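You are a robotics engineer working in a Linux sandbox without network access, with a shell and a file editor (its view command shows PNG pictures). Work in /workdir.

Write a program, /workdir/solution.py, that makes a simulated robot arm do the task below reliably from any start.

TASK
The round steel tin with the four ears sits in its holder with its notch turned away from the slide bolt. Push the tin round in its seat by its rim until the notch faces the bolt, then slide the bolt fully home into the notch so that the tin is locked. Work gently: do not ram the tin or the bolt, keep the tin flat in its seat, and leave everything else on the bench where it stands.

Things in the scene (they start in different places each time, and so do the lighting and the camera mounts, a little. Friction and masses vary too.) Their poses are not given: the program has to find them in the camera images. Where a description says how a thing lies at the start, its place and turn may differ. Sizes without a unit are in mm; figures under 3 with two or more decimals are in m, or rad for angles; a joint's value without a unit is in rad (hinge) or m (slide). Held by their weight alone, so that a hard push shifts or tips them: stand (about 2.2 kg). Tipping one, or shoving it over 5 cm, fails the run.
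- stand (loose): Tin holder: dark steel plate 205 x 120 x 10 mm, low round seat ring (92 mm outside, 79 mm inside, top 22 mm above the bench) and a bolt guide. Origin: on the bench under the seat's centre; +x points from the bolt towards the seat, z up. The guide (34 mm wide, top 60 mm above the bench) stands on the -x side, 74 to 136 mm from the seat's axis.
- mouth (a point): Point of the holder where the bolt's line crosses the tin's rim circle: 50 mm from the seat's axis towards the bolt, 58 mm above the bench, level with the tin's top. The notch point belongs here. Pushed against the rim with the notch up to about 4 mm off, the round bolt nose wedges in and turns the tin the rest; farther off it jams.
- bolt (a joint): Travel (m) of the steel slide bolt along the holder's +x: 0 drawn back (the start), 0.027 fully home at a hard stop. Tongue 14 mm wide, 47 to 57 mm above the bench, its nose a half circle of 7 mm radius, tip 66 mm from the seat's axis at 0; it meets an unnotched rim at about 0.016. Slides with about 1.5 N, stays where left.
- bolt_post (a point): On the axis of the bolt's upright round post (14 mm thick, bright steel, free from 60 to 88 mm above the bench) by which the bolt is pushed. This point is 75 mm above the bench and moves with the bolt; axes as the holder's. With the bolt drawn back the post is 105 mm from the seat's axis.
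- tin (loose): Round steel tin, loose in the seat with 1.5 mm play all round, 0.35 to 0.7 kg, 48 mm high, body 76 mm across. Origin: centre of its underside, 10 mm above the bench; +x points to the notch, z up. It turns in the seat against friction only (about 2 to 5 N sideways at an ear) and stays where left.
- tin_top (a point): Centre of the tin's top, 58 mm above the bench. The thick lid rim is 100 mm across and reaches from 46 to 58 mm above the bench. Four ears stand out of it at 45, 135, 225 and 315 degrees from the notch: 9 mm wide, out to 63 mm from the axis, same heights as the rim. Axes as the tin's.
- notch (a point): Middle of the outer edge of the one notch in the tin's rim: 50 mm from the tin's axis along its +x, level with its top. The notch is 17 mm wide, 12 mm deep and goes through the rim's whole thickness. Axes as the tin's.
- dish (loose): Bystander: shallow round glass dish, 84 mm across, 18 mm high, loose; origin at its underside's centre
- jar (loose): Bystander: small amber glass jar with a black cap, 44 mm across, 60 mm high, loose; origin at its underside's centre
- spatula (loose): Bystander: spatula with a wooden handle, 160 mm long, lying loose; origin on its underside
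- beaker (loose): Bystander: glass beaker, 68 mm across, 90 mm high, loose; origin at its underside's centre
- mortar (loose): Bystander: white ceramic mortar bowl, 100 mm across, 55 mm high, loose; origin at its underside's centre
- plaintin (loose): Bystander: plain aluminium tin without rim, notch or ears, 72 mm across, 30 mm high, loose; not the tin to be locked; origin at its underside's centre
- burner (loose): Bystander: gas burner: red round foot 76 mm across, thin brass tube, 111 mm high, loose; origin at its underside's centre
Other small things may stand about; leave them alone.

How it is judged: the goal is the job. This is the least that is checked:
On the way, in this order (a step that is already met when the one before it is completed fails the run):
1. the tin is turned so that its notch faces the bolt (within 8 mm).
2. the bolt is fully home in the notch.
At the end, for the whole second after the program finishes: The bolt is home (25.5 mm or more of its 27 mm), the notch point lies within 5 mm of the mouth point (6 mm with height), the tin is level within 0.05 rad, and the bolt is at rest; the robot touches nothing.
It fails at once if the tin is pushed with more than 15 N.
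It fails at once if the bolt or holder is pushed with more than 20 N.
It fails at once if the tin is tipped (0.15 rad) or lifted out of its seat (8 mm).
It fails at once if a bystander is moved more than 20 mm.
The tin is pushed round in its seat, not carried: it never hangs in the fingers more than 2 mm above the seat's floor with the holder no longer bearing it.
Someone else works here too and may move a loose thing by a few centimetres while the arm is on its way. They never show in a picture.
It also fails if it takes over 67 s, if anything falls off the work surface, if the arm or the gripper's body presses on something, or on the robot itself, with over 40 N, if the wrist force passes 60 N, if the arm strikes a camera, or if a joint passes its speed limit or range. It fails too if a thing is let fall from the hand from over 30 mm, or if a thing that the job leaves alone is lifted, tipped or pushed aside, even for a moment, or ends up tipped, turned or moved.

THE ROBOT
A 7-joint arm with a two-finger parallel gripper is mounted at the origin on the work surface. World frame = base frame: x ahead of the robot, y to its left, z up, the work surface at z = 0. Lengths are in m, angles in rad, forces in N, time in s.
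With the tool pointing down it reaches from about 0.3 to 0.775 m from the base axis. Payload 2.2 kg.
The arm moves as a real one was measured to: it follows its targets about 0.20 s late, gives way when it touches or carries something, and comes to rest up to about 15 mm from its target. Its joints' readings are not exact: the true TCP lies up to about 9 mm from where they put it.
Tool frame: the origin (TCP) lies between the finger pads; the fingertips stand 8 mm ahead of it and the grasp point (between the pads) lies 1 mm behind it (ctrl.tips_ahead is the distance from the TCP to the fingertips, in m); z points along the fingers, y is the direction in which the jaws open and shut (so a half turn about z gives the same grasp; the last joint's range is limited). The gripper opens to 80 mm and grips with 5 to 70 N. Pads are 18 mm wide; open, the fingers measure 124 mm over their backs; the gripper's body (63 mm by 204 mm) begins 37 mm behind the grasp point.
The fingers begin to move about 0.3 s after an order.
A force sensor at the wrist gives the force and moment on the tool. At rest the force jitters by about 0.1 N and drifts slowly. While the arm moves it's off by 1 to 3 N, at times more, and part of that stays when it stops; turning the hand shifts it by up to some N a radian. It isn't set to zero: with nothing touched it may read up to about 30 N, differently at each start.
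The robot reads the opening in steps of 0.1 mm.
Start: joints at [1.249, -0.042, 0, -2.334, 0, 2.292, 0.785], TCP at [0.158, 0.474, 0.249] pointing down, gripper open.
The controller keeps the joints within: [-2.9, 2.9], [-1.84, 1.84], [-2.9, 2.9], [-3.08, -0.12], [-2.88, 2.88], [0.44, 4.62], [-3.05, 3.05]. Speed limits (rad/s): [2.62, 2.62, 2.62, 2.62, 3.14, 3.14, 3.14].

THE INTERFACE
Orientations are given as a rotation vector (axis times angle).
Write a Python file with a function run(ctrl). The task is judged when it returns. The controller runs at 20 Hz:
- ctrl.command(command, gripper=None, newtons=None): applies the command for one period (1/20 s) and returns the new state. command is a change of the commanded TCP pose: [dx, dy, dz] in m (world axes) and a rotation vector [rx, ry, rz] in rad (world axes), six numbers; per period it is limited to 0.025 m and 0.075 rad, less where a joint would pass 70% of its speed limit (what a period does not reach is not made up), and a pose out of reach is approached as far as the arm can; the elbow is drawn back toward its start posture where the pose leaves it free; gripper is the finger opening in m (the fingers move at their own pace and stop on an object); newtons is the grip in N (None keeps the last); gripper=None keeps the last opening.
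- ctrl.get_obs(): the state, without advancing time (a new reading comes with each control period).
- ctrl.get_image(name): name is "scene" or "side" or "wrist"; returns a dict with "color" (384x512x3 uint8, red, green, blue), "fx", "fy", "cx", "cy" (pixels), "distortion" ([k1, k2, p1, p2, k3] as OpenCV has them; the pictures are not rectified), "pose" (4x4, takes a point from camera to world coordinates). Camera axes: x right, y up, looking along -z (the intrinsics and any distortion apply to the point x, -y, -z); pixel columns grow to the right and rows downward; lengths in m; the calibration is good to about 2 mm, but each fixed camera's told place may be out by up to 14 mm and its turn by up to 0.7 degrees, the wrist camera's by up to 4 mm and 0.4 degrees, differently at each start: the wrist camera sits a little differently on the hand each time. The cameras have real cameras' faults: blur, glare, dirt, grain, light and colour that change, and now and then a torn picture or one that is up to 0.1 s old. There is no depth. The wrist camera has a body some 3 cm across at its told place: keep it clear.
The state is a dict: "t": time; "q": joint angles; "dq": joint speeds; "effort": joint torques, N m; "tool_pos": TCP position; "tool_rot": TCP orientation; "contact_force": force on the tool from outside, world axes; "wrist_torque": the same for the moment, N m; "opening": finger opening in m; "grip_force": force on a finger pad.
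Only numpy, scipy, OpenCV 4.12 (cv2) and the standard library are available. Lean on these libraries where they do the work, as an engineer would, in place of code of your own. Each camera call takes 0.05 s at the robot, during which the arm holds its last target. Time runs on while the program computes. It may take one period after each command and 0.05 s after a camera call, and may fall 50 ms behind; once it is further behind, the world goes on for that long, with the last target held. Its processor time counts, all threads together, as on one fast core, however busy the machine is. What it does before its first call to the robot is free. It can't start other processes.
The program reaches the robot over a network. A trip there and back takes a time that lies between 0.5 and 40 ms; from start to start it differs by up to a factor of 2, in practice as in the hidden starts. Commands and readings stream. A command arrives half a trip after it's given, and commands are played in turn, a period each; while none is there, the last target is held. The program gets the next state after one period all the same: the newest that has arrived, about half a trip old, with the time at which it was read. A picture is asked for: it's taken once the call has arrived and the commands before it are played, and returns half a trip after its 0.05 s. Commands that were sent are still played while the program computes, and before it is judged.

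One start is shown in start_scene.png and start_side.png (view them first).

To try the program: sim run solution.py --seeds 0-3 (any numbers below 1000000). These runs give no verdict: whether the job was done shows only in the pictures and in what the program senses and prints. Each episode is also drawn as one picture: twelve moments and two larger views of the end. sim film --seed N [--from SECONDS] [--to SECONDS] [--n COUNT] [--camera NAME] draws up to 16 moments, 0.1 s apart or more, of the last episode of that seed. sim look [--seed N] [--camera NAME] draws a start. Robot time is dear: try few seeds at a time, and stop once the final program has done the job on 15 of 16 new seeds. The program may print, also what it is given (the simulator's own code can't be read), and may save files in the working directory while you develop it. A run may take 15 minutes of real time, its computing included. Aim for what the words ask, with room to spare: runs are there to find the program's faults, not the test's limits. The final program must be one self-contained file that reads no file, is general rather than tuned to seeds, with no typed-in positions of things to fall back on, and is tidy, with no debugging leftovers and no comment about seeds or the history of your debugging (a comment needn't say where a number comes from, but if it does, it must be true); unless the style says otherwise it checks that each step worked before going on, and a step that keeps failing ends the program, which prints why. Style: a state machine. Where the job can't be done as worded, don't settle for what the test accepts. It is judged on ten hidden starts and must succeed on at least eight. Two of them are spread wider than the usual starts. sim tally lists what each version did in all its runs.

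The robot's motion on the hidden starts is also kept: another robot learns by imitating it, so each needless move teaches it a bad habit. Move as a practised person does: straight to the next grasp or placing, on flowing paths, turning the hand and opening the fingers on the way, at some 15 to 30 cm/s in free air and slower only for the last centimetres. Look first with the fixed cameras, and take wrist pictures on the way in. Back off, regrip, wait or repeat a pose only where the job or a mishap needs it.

View /workdir/start_scene.png

View /workdir/start_side.png

```bash
cd /workdir; ls -la; sim --help; sim run --help; sim look --help; sim film --help; nproc; python -V; python -c "import matplotlib" ; pip list 2>/dev/null
```

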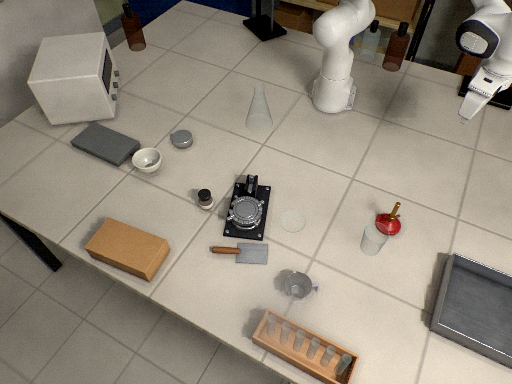

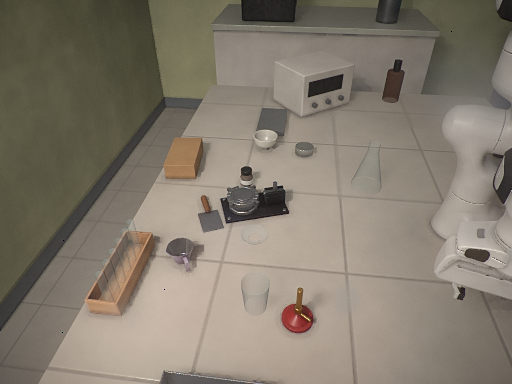

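```text
total 588
drwxr-xr-x  3 agent agent   4096 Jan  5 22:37 .
drwxr-xr-x 23 root  root    4096 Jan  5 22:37 ..
drwxr-xr-x  2 agent agent   4096 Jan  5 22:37 pics
-rw-r--r--  1 agent agent 345359 Jan  1  1970 start_scene.png
-rw-r--r--  1 agent agent 240043 Jan  1  1970 start_side.png
usage: sim [-h] {run,look,film,tally} ...

positional arguments:
  {run,look,film,tally}

options:
  -h, --help            show this help message and exit
usage: sim run [-h] [--seeds SEEDS] [--film] program

positional arguments:
  program

options:
  -h, --help     show this help message and exit
  --seeds SEEDS
  --film
usage: sim look [-h] [--seed SEED] [--camera CAMERA]

options:
  -h, --help       show this help message and exit
  --seed SEED
  --camera CAMERA
usage: sim film [-h] [--seed SEED] [--from START] [--to STOP] [--n N]
                [--camera CAMERA]

options:
  -h, --help       show this help message and exit
  --seed SEED
  --from START
  --to STOP
  --n N
  --camera CAMERA
4
Python 3.13.15
Traceback (most recent call last):
  File "<string>", line 1, in <module>
    import matplotlib
ModuleNotFoundError: No module named 'matplotlib'
```

```bash
cd /workdir; for s in 0 1 2; do sim look --seed $s; done; sim look --seed 1 --camera wrist; ls -la pics; sim tally
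```

```text
picture: /workdir/pics/look_1.png
picture: /workdir/pics/look_2.png
picture: /workdir/pics/look_3.png
picture: /workdir/pics/look_4.png
total 1108
drwxr-xr-x 2 agent agent   4096 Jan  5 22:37 .
drwxr-xr-x 3 agent agent   4096 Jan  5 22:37 ..
-rw-r--r-- 1 agent agent 372777 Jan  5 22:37 look_1.png
-rw-r--r-- 1 agent agent 273129 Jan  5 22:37 look_2.png
-rw-r--r-- 1 agent agent 275575 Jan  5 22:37 look_3.png
-rw-r--r-- 1 agent agent 195001 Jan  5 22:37 look_4.png
no runs yet
```

View /workdir/pics/look_1.png

View /workdir/pics/look_2.png

View /workdir/pics/look_3.png

View /workdir/pics/look_4.png

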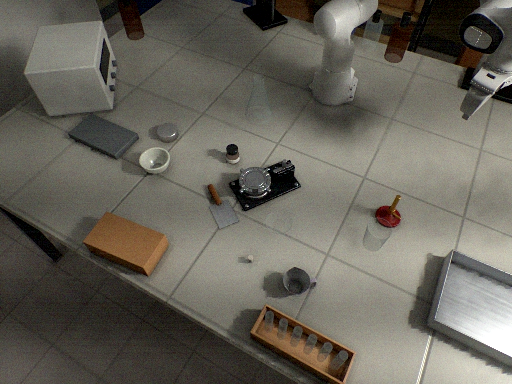

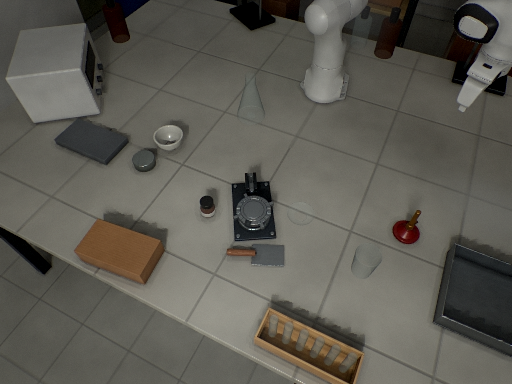

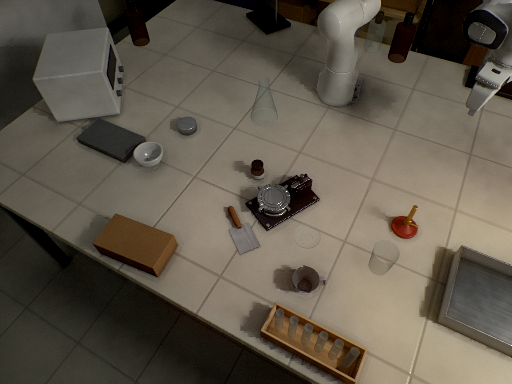

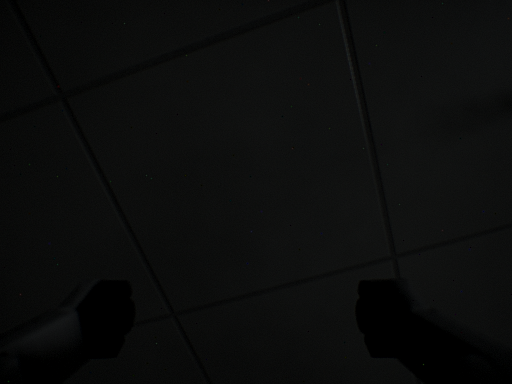

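```bash
mkdir -p /workdir/dev /workdir/data; cd /workdir; cat > dev/probe0.py <<'E'
import numpy as np, pickle, os, time
def run(ctrl):
    out={'obs':ctrl.get_obs()}
    for n in ['scene','side','wrist']:
        out[n]=[ctrl.get_image(n) for _ in range(2)]
    i=len([f for f in os.listdir('/workdir/data') if f.startswith('s_')])
    fn='/workdir/data/s_%d.pkl'%int(abs(out['scene'][0]['pose'][0][3])*1e7)
    pickle.dump(out,open(fn,'wb'))
    np.set_printoptions(precision=4,suppress=True)
    print(fn,out['obs'],ctrl.tips_ahead,[a for a in dir(ctrl) if a[0]!='_'])
    for n in ['scene','side','wrist']:
        print(n,{k:v for k,v in out[n][0].items() if k!='color'}, out[n][0]['color'].mean())
E
sim run dev/probe0.py --seeds 0-2; ls data
```

```text
seed 0: ran (1.66 s)
  peaks (forces smoothed over 0.04 s; joint_speed as a share of its limit): {'wrist_N': 0.03, 'joint_speed': 0.0}
  printed:
    /workdir/data/s_11764578.pkl {'t': 0.0, 'q': array([ 1.2489, -0.0424,  0.0001, -2.3339, -0.    ,  2.2923,  0.7854]), 'dq': array([-0.003 , -0.002 , -0.0024, -0.0007,  0.0013,  0.0045,  0.0006]), 'effort': array([ -0.0102, -26.6184,  -0.0372,  20.629 ,   0.4691,   2.231 ,
             0.0073]), 'tool_pos': array([0.1582, 0.4745, 0.2496]), 'tool_rot': array([-2.5483, -1.8366, -0.0009]), 'contact_force': array([  5.133 ,   9.813 , -16.4334]), 'wrist_torque': array([ 0.2525, -0.3187, -0.113 ]), 'grip_force': 0.0, 'opening': 0.08046} 0.008 ['MotionError', 'command', 'get_image', 'get_obs', 'tips_ahead']
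    scene {'fx': 368.848, 'fy': 368.73066666666665, 'cx': 257.58, 'cy': 191.2493333333333, 'distortion': array([ 0.0076, -0.0499, -0.0001, -0.0005,  0.0331]), 'pose': array([[-0.4755, -0.7072,  0.5233,  1.1765],
           [ 0.8796, -0.3912,  0.2707,  0.3044],
           [ 0.0132,  0.589 ,  0.808 ,  0.9735],
           [ 0.    ,  0.    ,  0.    ,  1.    ]])} 98.52490743001302
    side {'fx': 370.9653333333333, 'fy': 371.09866666666665, 'cx': 257.036, 'cy': 191.57466666666667, 'distortion': array([ 0.0087, -0.0566, -0.0003,  0.0001,  0.0376]), 'pose': array([[-0.9895,  0.1042, -0.0997,  0.4976],
           [-0.1427, -0.605 ,  0.7833,  0.8837],
           [ 0.0213,  0.7894,  0.6136,  0.7648],
           [ 0.    ,  0.    ,  0.    ,  1.    ]])} 96.31933254665799
    wrist {'fx': 311.91200000000003, 'fy': 311.576, 'cx': 257.7, 'cy': 191.044, 'distortion': array([-0.055 ,  0.063 , -0.001 ,  0.0001, -0.0207]), 'pose': array([[ 0.9489,  0.2988,  0.1013,  0.1818],
           [-0.3156,  0.8992,  0.3031,  0.5393],
           [-0.0005, -0.3196,  0.9475,  0.3337],
           [ 0.    ,  0.    ,  0.    ,  1.    ]])} 127.14690483940973
seed 1: ran (1.7 s)
  peaks (forces smoothed over 0.04 s; joint_speed as a share of its limit): {'wrist_N': 0.03, 'joint_speed': 0.0}
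  printed:
    /workdir/data/s_11827121.pkl {'t': 0.0, 'q': array([ 1.2489, -0.0423,  0.0001, -2.3339,  0.    ,  2.2923,  0.7854]), 'dq': array([-0.0026, -0.0009,  0.0034,  0.0019,  0.0016,  0.0022,  0.0015]), 'effort': array([ -0.0088, -26.6078,  -0.0321,  20.6416,   0.4785,   2.235 ,
             0.0072]), 'tool_pos': array([0.1582, 0.4745, 0.2496]), 'tool_rot': array([-2.5483, -1.8366, -0.0009]), 'contact_force': array([ 1.4468, -9.3926, -4.2386]), 'wrist_torque': array([-0.1068,  0.025 , -0.1056]), 'grip_force': 0.0, 'opening': 0.08046} 0.008 ['MotionError', 'command', 'get_image', 'get_obs', 'tips_ahead']
    scene {'fx': 368.848, 'fy': 368.73066666666665, 'cx': 257.58, 'cy': 191.2493333333333, 'distortion': array([ 0.0076, -0.0499, -0.0001, -0.0005,  0.0331]), 'pose': array([[-0.4405, -0.7213,  0.5345,  1.1827],
           [ 0.8977, -0.3595,  0.2547,  0.2853],
           [ 0.0085,  0.592 ,  0.8059,  0.9275],
           [ 0.    ,  0.    ,  0.    ,  1.    ]])} 89.67397562662761
    side {'fx': 370.9653333333333, 'fy': 371.09866666666665, 'cx': 257.036, 'cy': 191.57466666666667, 'distortion': array([ 0.0087, -0.0566, -0.0003,  0.0001,  0.0376]), 'pose': array([[-0.9939,  0.0563, -0.0951,  0.4974],
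           [-0.1096, -0.6137,  0.7819,  0.8972],
           [-0.0143,  0.7876,  0.6161,  0.7802],
           [ 0.    ,  0.    ,  0.    ,  1.    ]])} 123.45633782280817
    wrist {'fx': 311.91200000000003, 'fy': 311.576, 'cx': 257.7, 'cy': 191.044, 'distortion': array([-0.055 ,  0.063 , -0.001 ,  0.0001, -0.0207]), 'pose': array([[ 0.9489,  0.2988,  0.1013,  0.1818],
           [-0.3156,  0.8992,  0.3031,  0.5393],
           [-0.0005, -0.3196,  0.9475,  0.3337],
           [ 0.    ,  0.    ,  0.    ,  1.    ]])} 12.049184163411459
seed 2: ran (1.67 s)
  peaks (forces smoothed over 0.04 s; joint_speed as a share of its limit): {'wrist_N': 0.03, 'joint_speed': 0.0}
  printed:
    /workdir/data/s_11932025.pkl {'t': 0.0, 'q': array([ 1.2489, -0.0423,  0.0001, -2.3339, -0.    ,  2.2923,  0.7854]), 'dq': array([ 0.0019,  0.0003,  0.0019, -0.0029,  0.0013,  0.0007,  0.0006]), 'effort': array([ -0.0104, -26.6175,  -0.0479,  20.6289,   0.472 ,   2.2317,
            -0.0041]), 'tool_pos': array([0.1582, 0.4745, 0.2496]), 'tool_rot': array([-2.5483, -1.8366, -0.0009]), 'contact_force': array([ -0.3843,  -3.5483, -14.1127]), 'wrist_torque': array([ 0.1135,  0.2011, -0.0548]), 'grip_force': 0.0, 'opening': 0.08046} 0.008 ['MotionError', 'command', 'get_image', 'get_obs', 'tips_ahead']
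    scene {'fx': 368.848, 'fy': 368.73066666666665, 'cx': 257.58, 'cy': 191.2493333333333, 'distortion': array([ 0.0076, -0.0499, -0.0001, -0.0005,  0.0331]), 'pose': array([[-0.4749, -0.7087,  0.5218,  1.1932],
           [ 0.88  , -0.377 ,  0.2888,  0.317 ],
           [-0.008 ,  0.5964,  0.8027,  0.9513],
           [ 0.    ,  0.    ,  0.    ,  1.    ]])} 86.4405280219184
    side {'fx': 370.9653333333333, 'fy': 371.09866666666665, 'cx': 257.036, 'cy': 191.57466666666667, 'distortion': array([ 0.0087, -0.0566, -0.0003,  0.0001,  0.0376]), 'pose': array([[-0.9888,  0.0908, -0.1181,  0.4959],
           [-0.149 , -0.6151,  0.7742,  0.9061],
           [-0.0024,  0.7832,  0.6218,  0.8034],
           [ 0.    ,  0.    ,  0.    ,  1.    ]])} 96.49458991156683
    wrist {'fx': 311.91200000000003, 'fy': 311.576, 'cx': 257.7, 'cy': 191.044, 'distortion': array([-0.055 ,  0.063 , -0.001 ,  0.0001, -0.0207]), 'pose': array([[ 0.9489,  0.2988,  0.1013,  0.1818],
           [-0.3156,  0.8992,  0.3031,  0.5393],
           [-0.0005, -0.3196,  0.9475,  0.3337],
           [ 0.    ,  0.    ,  0.    ,  1.    ]])} 97.20018344455295
3 run
s_11764578.pkl
s_11827121.pkl
s_11932025.pkl
```

```bash
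cd /workdir; for s in $(seq 3 22); do sim look --seed $s; done >/dev/null; python - <<'E'
import cv2,numpy as np,pickle,glob
ims=[cv2.imread(f'pics/look_{i}.png')[90:330,110:430] for i in range(5,25)]
cv2.imwrite('dev/m.png',np.vstack([np.hstack(ims[i*5:i*5+5]) for i in range(4)]))
r=[]
for f in sorted(glob.glob('data/s_*')):
    d=pickle.load(open(f,'rb'))
    print([d['wrist'][i]['color'].mean() for i in range(2)])
    r.append(np.hstack([cv2.resize(d[n][0]['color'][140:260,190:350,::-1],None,fx=4,fy=4,interpolation=cv2.INTER_CUBIC) for n in['scene','side']]))
cv2.imwrite('dev/m2.png',np.vstack(r))
E
```

View /workdir/dev/m.png

View /workdir/dev/m2.png

```text
[np.float64(127.14690483940973), np.float64(128.44665018717447)]
[np.float64(12.049184163411459), np.float64(12.752888997395834)]
[np.float64(97.20018344455295), np.float64(97.19863552517361)]
```

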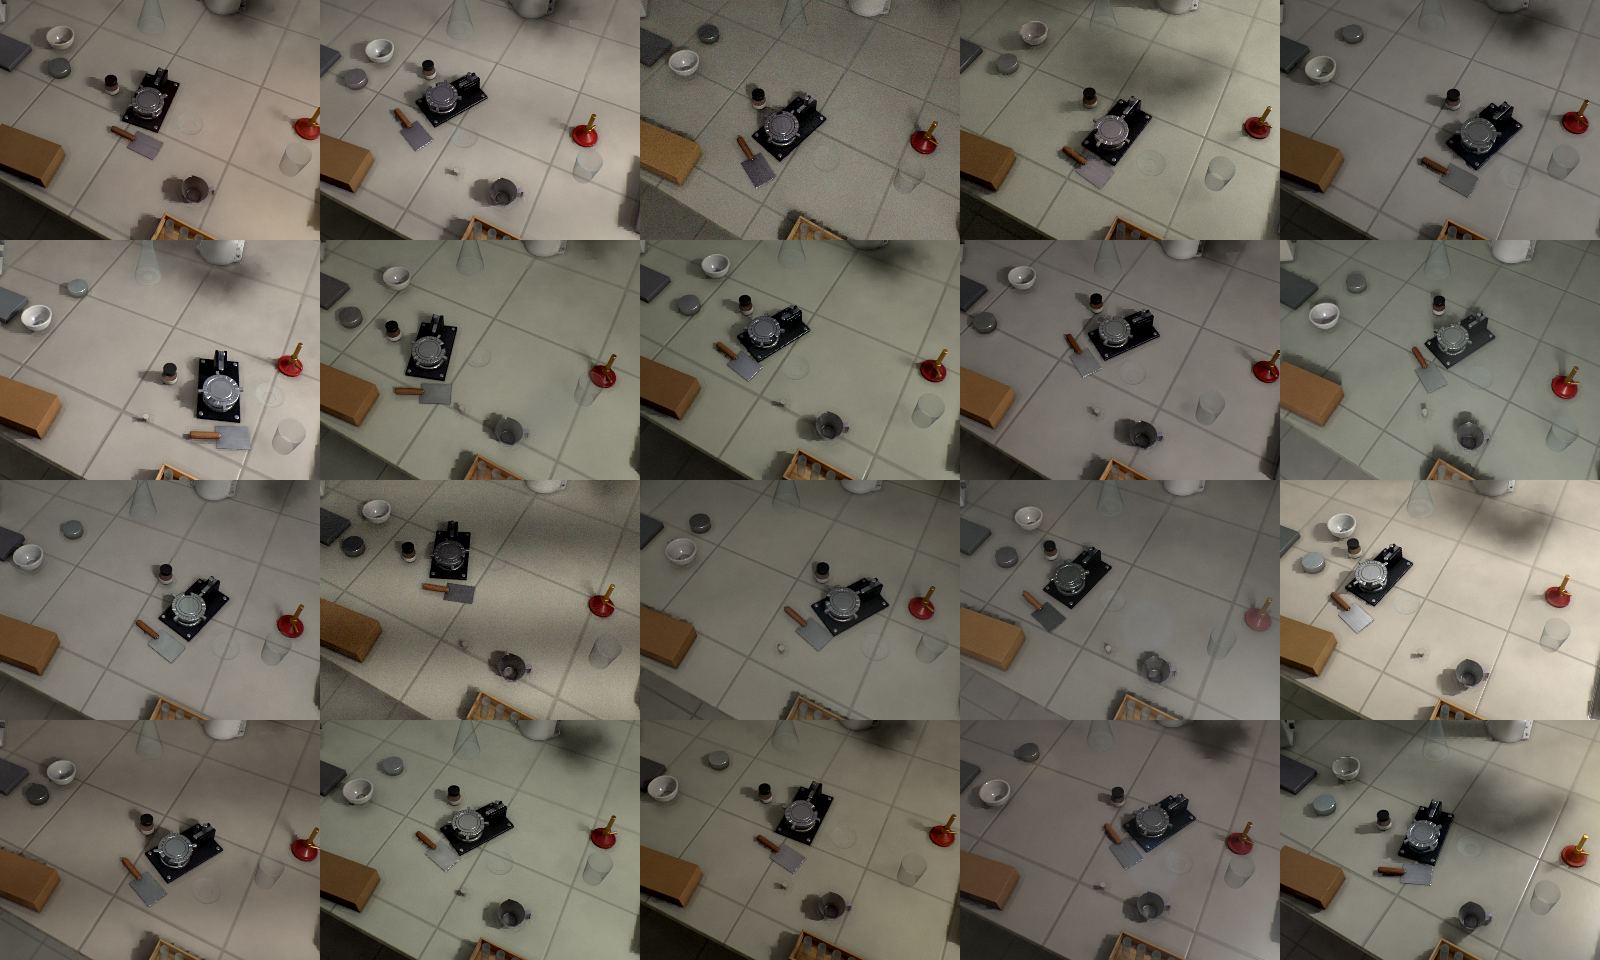

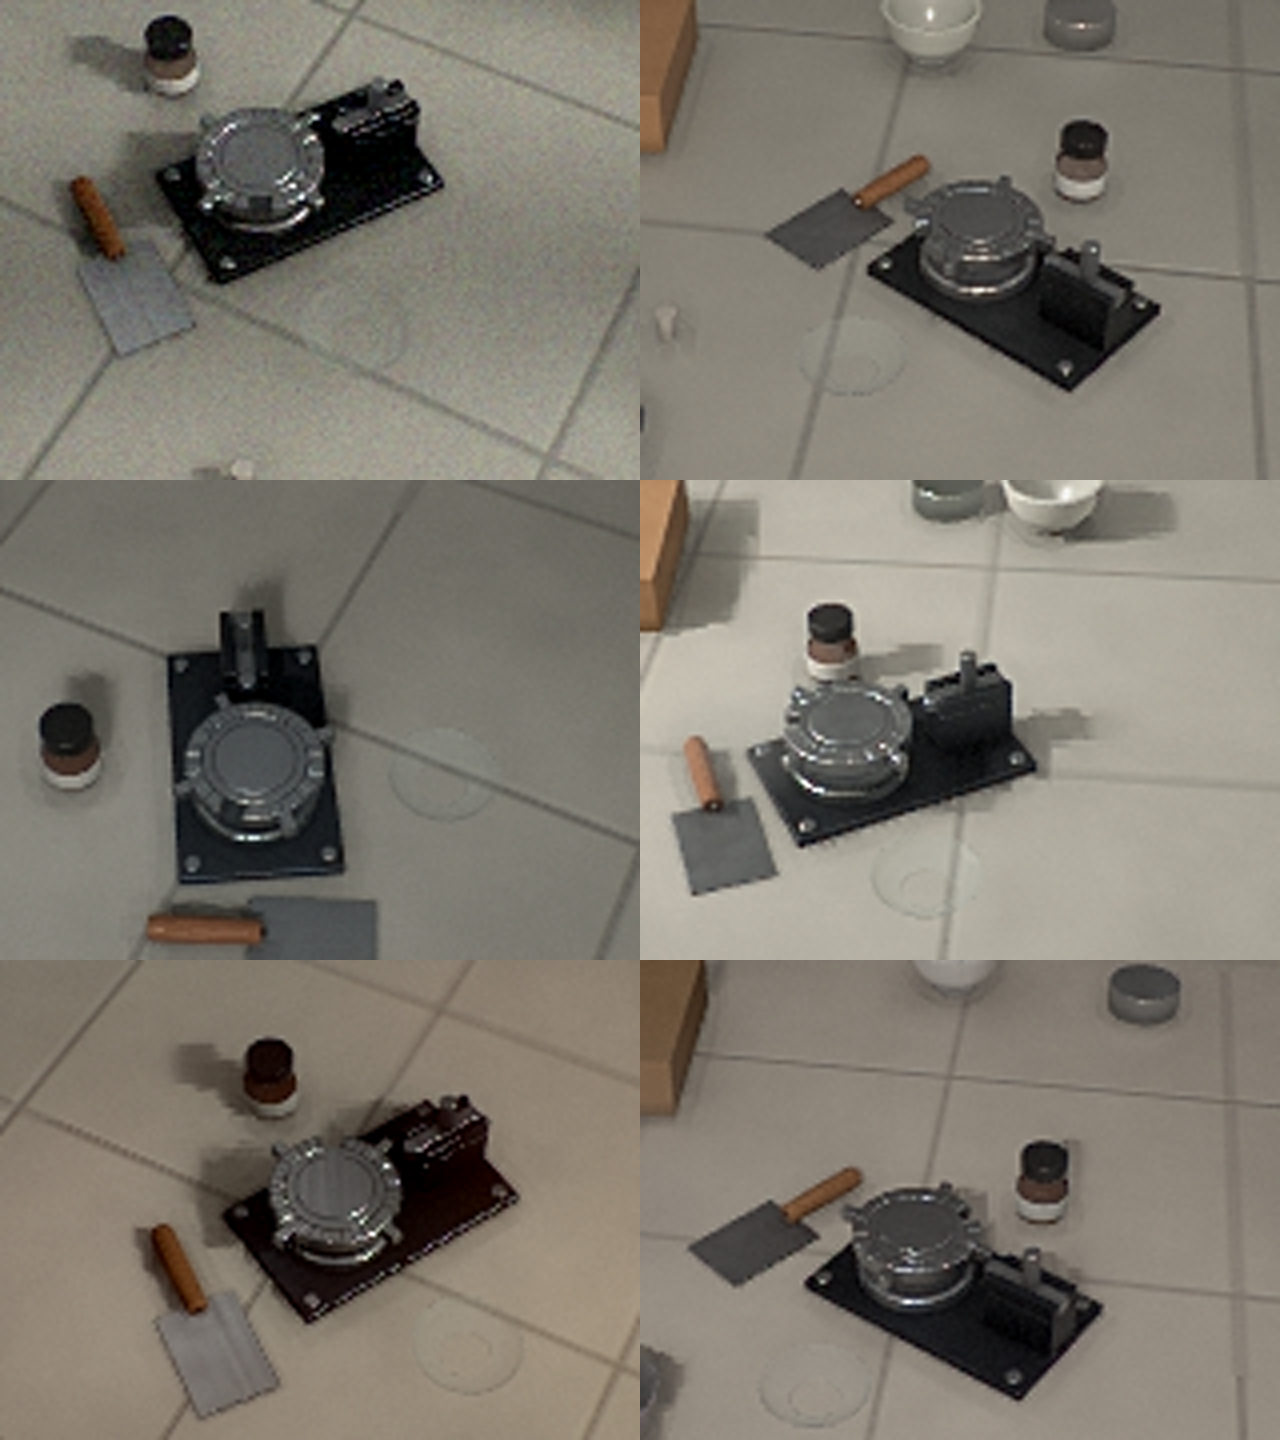

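```bash
cd /workdir; cat > dev/coarse.py <<'E'
import cv2
import numpy as np
from scipy.spatial.transform import Rotation

PLATE_X, PLATE_Y, PLATE_TOP = (-0.145, 0.060), 0.060, 0.010
GUIDE_X, GUIDE_Y, GUIDE_TOP = (-0.136, -0.074), 0.017, 0.060
RIM_R, TIN_TOP = 0.050, 0.058

def wrap(a):
    return (a + np.pi) % (2 * np.pi) - np.pi

def place(points, xy, yaw):
    c, s = np.cos(yaw), np.sin(yaw)
    return np.asarray(points, float) @ np.array([[c, s, 0], [-s, c, 0], [0, 0, 1]]) + [xy[0], xy[1], 0]

def box(xs, half_y, zs):
    return np.array([[x, y, z] for x in xs for y in (-half_y, half_y) for z in zs])

def circle(radius, z, angles):
    return np.column_stack([radius * np.cos(angles), radius * np.sin(angles), np.full(len(angles), z)])

class View:
    def __init__(self, shot):
        self.grey = shot["color"].astype(np.float32).mean(axis=2)
        self.pose = np.asarray(shot["pose"], float)
        self.focal = np.array([shot["fx"], shot["fy"]])
        self.centre = np.array([shot["cx"], shot["cy"]])
        self.distortion = np.asarray(shot["distortion"], float)

    def project(self, points):
        p = (points - self.pose[:3, 3]) @ self.pose[:3, :3]
        depth = np.maximum(-p[..., 2], 1e-3)
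        x, y = p[..., 0] / depth, -p[..., 1] / depth
        k1, k2, p1, p2, k3 = self.distortion
        r2 = np.minimum(x * x + y * y, 1.5)
        radial = 1 + r2 * (k1 + r2 * (k2 + r2 * k3))
        u = x * radial + 2 * p1 * x * y + p2 * (r2 + 2 * x * x)
        v = y * radial + 2 * p2 * x * y + p1 * (r2 + 2 * y * y)
        return np.stack([u, v], -1) * self.focal + self.centre

    def plan(self, corner, shape, step, z):
        x, y = np.meshgrid(corner[0] + step * np.arange(shape[0]), corner[1] + step * np.arange(shape[1]))
        px = self.project(np.stack([x, y, np.full_like(x, z)], -1)).astype(np.float32)
        return cv2.remap(self.grey, px, None, cv2.INTER_LINEAR, borderMode=cv2.BORDER_REPLICATE)

def holder_template(eye, xy, yaw, step, half):
    ring = np.linspace(0, 2 * np.pi, 20, endpoint=False)
    parts = [(box(PLATE_X, PLATE_Y, (0, PLATE_TOP)), 0), (box(GUIDE_X, GUIDE_Y, (PLATE_TOP, GUIDE_TOP)), 20),
             (np.vstack([circle(0.044, 0.018, ring), circle(RIM_R, TIN_TOP, ring)]), 170)]
    shade = np.full((2 * half + 1,) * 2, 255, np.uint8)
    for points, tone in parts:
        p = place(points, xy, yaw)
        flat = eye[:2] + (p[:, :2] - eye[:2]) * ((eye[2] - PLATE_TOP) / (eye[2] - p[:, 2]))[:, None]
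        hull = cv2.convexHull(np.int32(np.round(((flat - xy) / step + half) * 16)))
        cv2.fillConvexPoly(shade, hull, tone, cv2.LINE_8, 4)
    band = 2 * round(0.02 / step) + 1
    mask = cv2.dilate(np.uint8(shade < 255), cv2.getStructuringElement(cv2.MORPH_ELLIPSE, (band, band)))
    return shade.astype(np.float32), mask.astype(np.float32)

def match_holder(view, xy, reach, yaws, step):
    half = round(0.2 / step)
    n = np.round(np.asarray(reach) / step).astype(int)
    plan = np.sqrt(view.plan(xy - (n + half) * step, 2 * (n + half) + 1, step, PLATE_TOP))
    best = (-1, None, None)
    for yaw in yaws:
        shade, mask = holder_template(view.pose[:3, 3], xy, yaw, step, half)
        score = np.nan_to_num(cv2.matchTemplate(plan, shade, cv2.TM_CCOEFF_NORMED, mask=mask), posinf=0)
        _, top, _, at = cv2.minMaxLoc(score)
        if top > best[0]:
            best = (top, xy + (at - n) * step, yaw)
    return best

def find_holder(view):
    _, xy, yaw = match_holder(view, np.array([0.53, 0.0]), (0.3, 0.5), np.radians(np.arange(-180, 180, 12)), 0.008)
    return match_holder(view, xy, (0.024, 0.024), yaw + np.radians(np.arange(-10, 11, 2.5)), 0.004)
E
cat > dev/t1.py <<'E'
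import sys;sys.path.insert(0,'dev')
from coarse import *
import pickle,glob,time
cv2.setNumThreads(1)
for f in sorted(glob.glob('data/s_*')):
    d=pickle.load(open(f,'rb'))
    for n in ['scene','side']:
        t=time.time();s,xy,yaw=find_holder(View(d[n][0]));print(n,round(s,2),xy,np.degrees(yaw),time.time()-t)
for i in range(5,25):
    sh=dict(d['scene'][0]);sh['color']=cv2.imread(f'pics/look_{i}.png')
    s,xy,yaw=find_holder(View(sh));print(i-2,round(s,2),xy,np.degrees(yaw).round())
E
python dev/t1.py
```

```text
scene 0.78 [ 0.55  -0.036] -33.5 0.19981932640075684
side 0.8 [ 0.558 -0.02 ] -33.5 0.18929004669189453
scene 0.8 [0.67  0.028] 31.0 0.19463396072387695
side 0.82 [0.658 0.024] 29.000000000000004 0.19231605529785156
scene 0.79 [0.61 0.04] -29.000000000000004 0.19434046745300293
side 0.81 [0.626 0.044] -29.000000000000004 0.19411802291870117
3 0.79 [ 0.61  -0.012] 5.0
4 0.77 [ 0.63  -0.092] -27.0
5 0.77 [0.698 0.016] -15.0
6 0.74 [0.698 0.048] -7.0
7 0.8 [0.646 0.172] -17.0
8 0.75 [0.666 0.252] 22.0
9 0.8 [ 0.698 -0.096] 19.0
10 0.74 [ 0.606 -0.096] -24.0
11 0.78 [ 0.562 -0.016] -34.0
12 0.74 [0.558 0.048] -24.0
13 0.75 [0.638 0.14 ] -15.0
14 0.83 [ 0.538 -0.116] 24.0
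15 0.79 [0.602 0.164] -31.0
16 0.83 [ 0.65  -0.124] -10.0
17 0.74 [ 0.67  -0.176] -5.0
18 0.76 [0.662 0.104] -29.0
19 0.77 [ 0.618 -0.008] -31.0
20 0.8 [0.566 0.012] 2.0
21 0.81 [0.538 0.104] -27.0
22 0.71 [0.662 0.   ] 7.0
```

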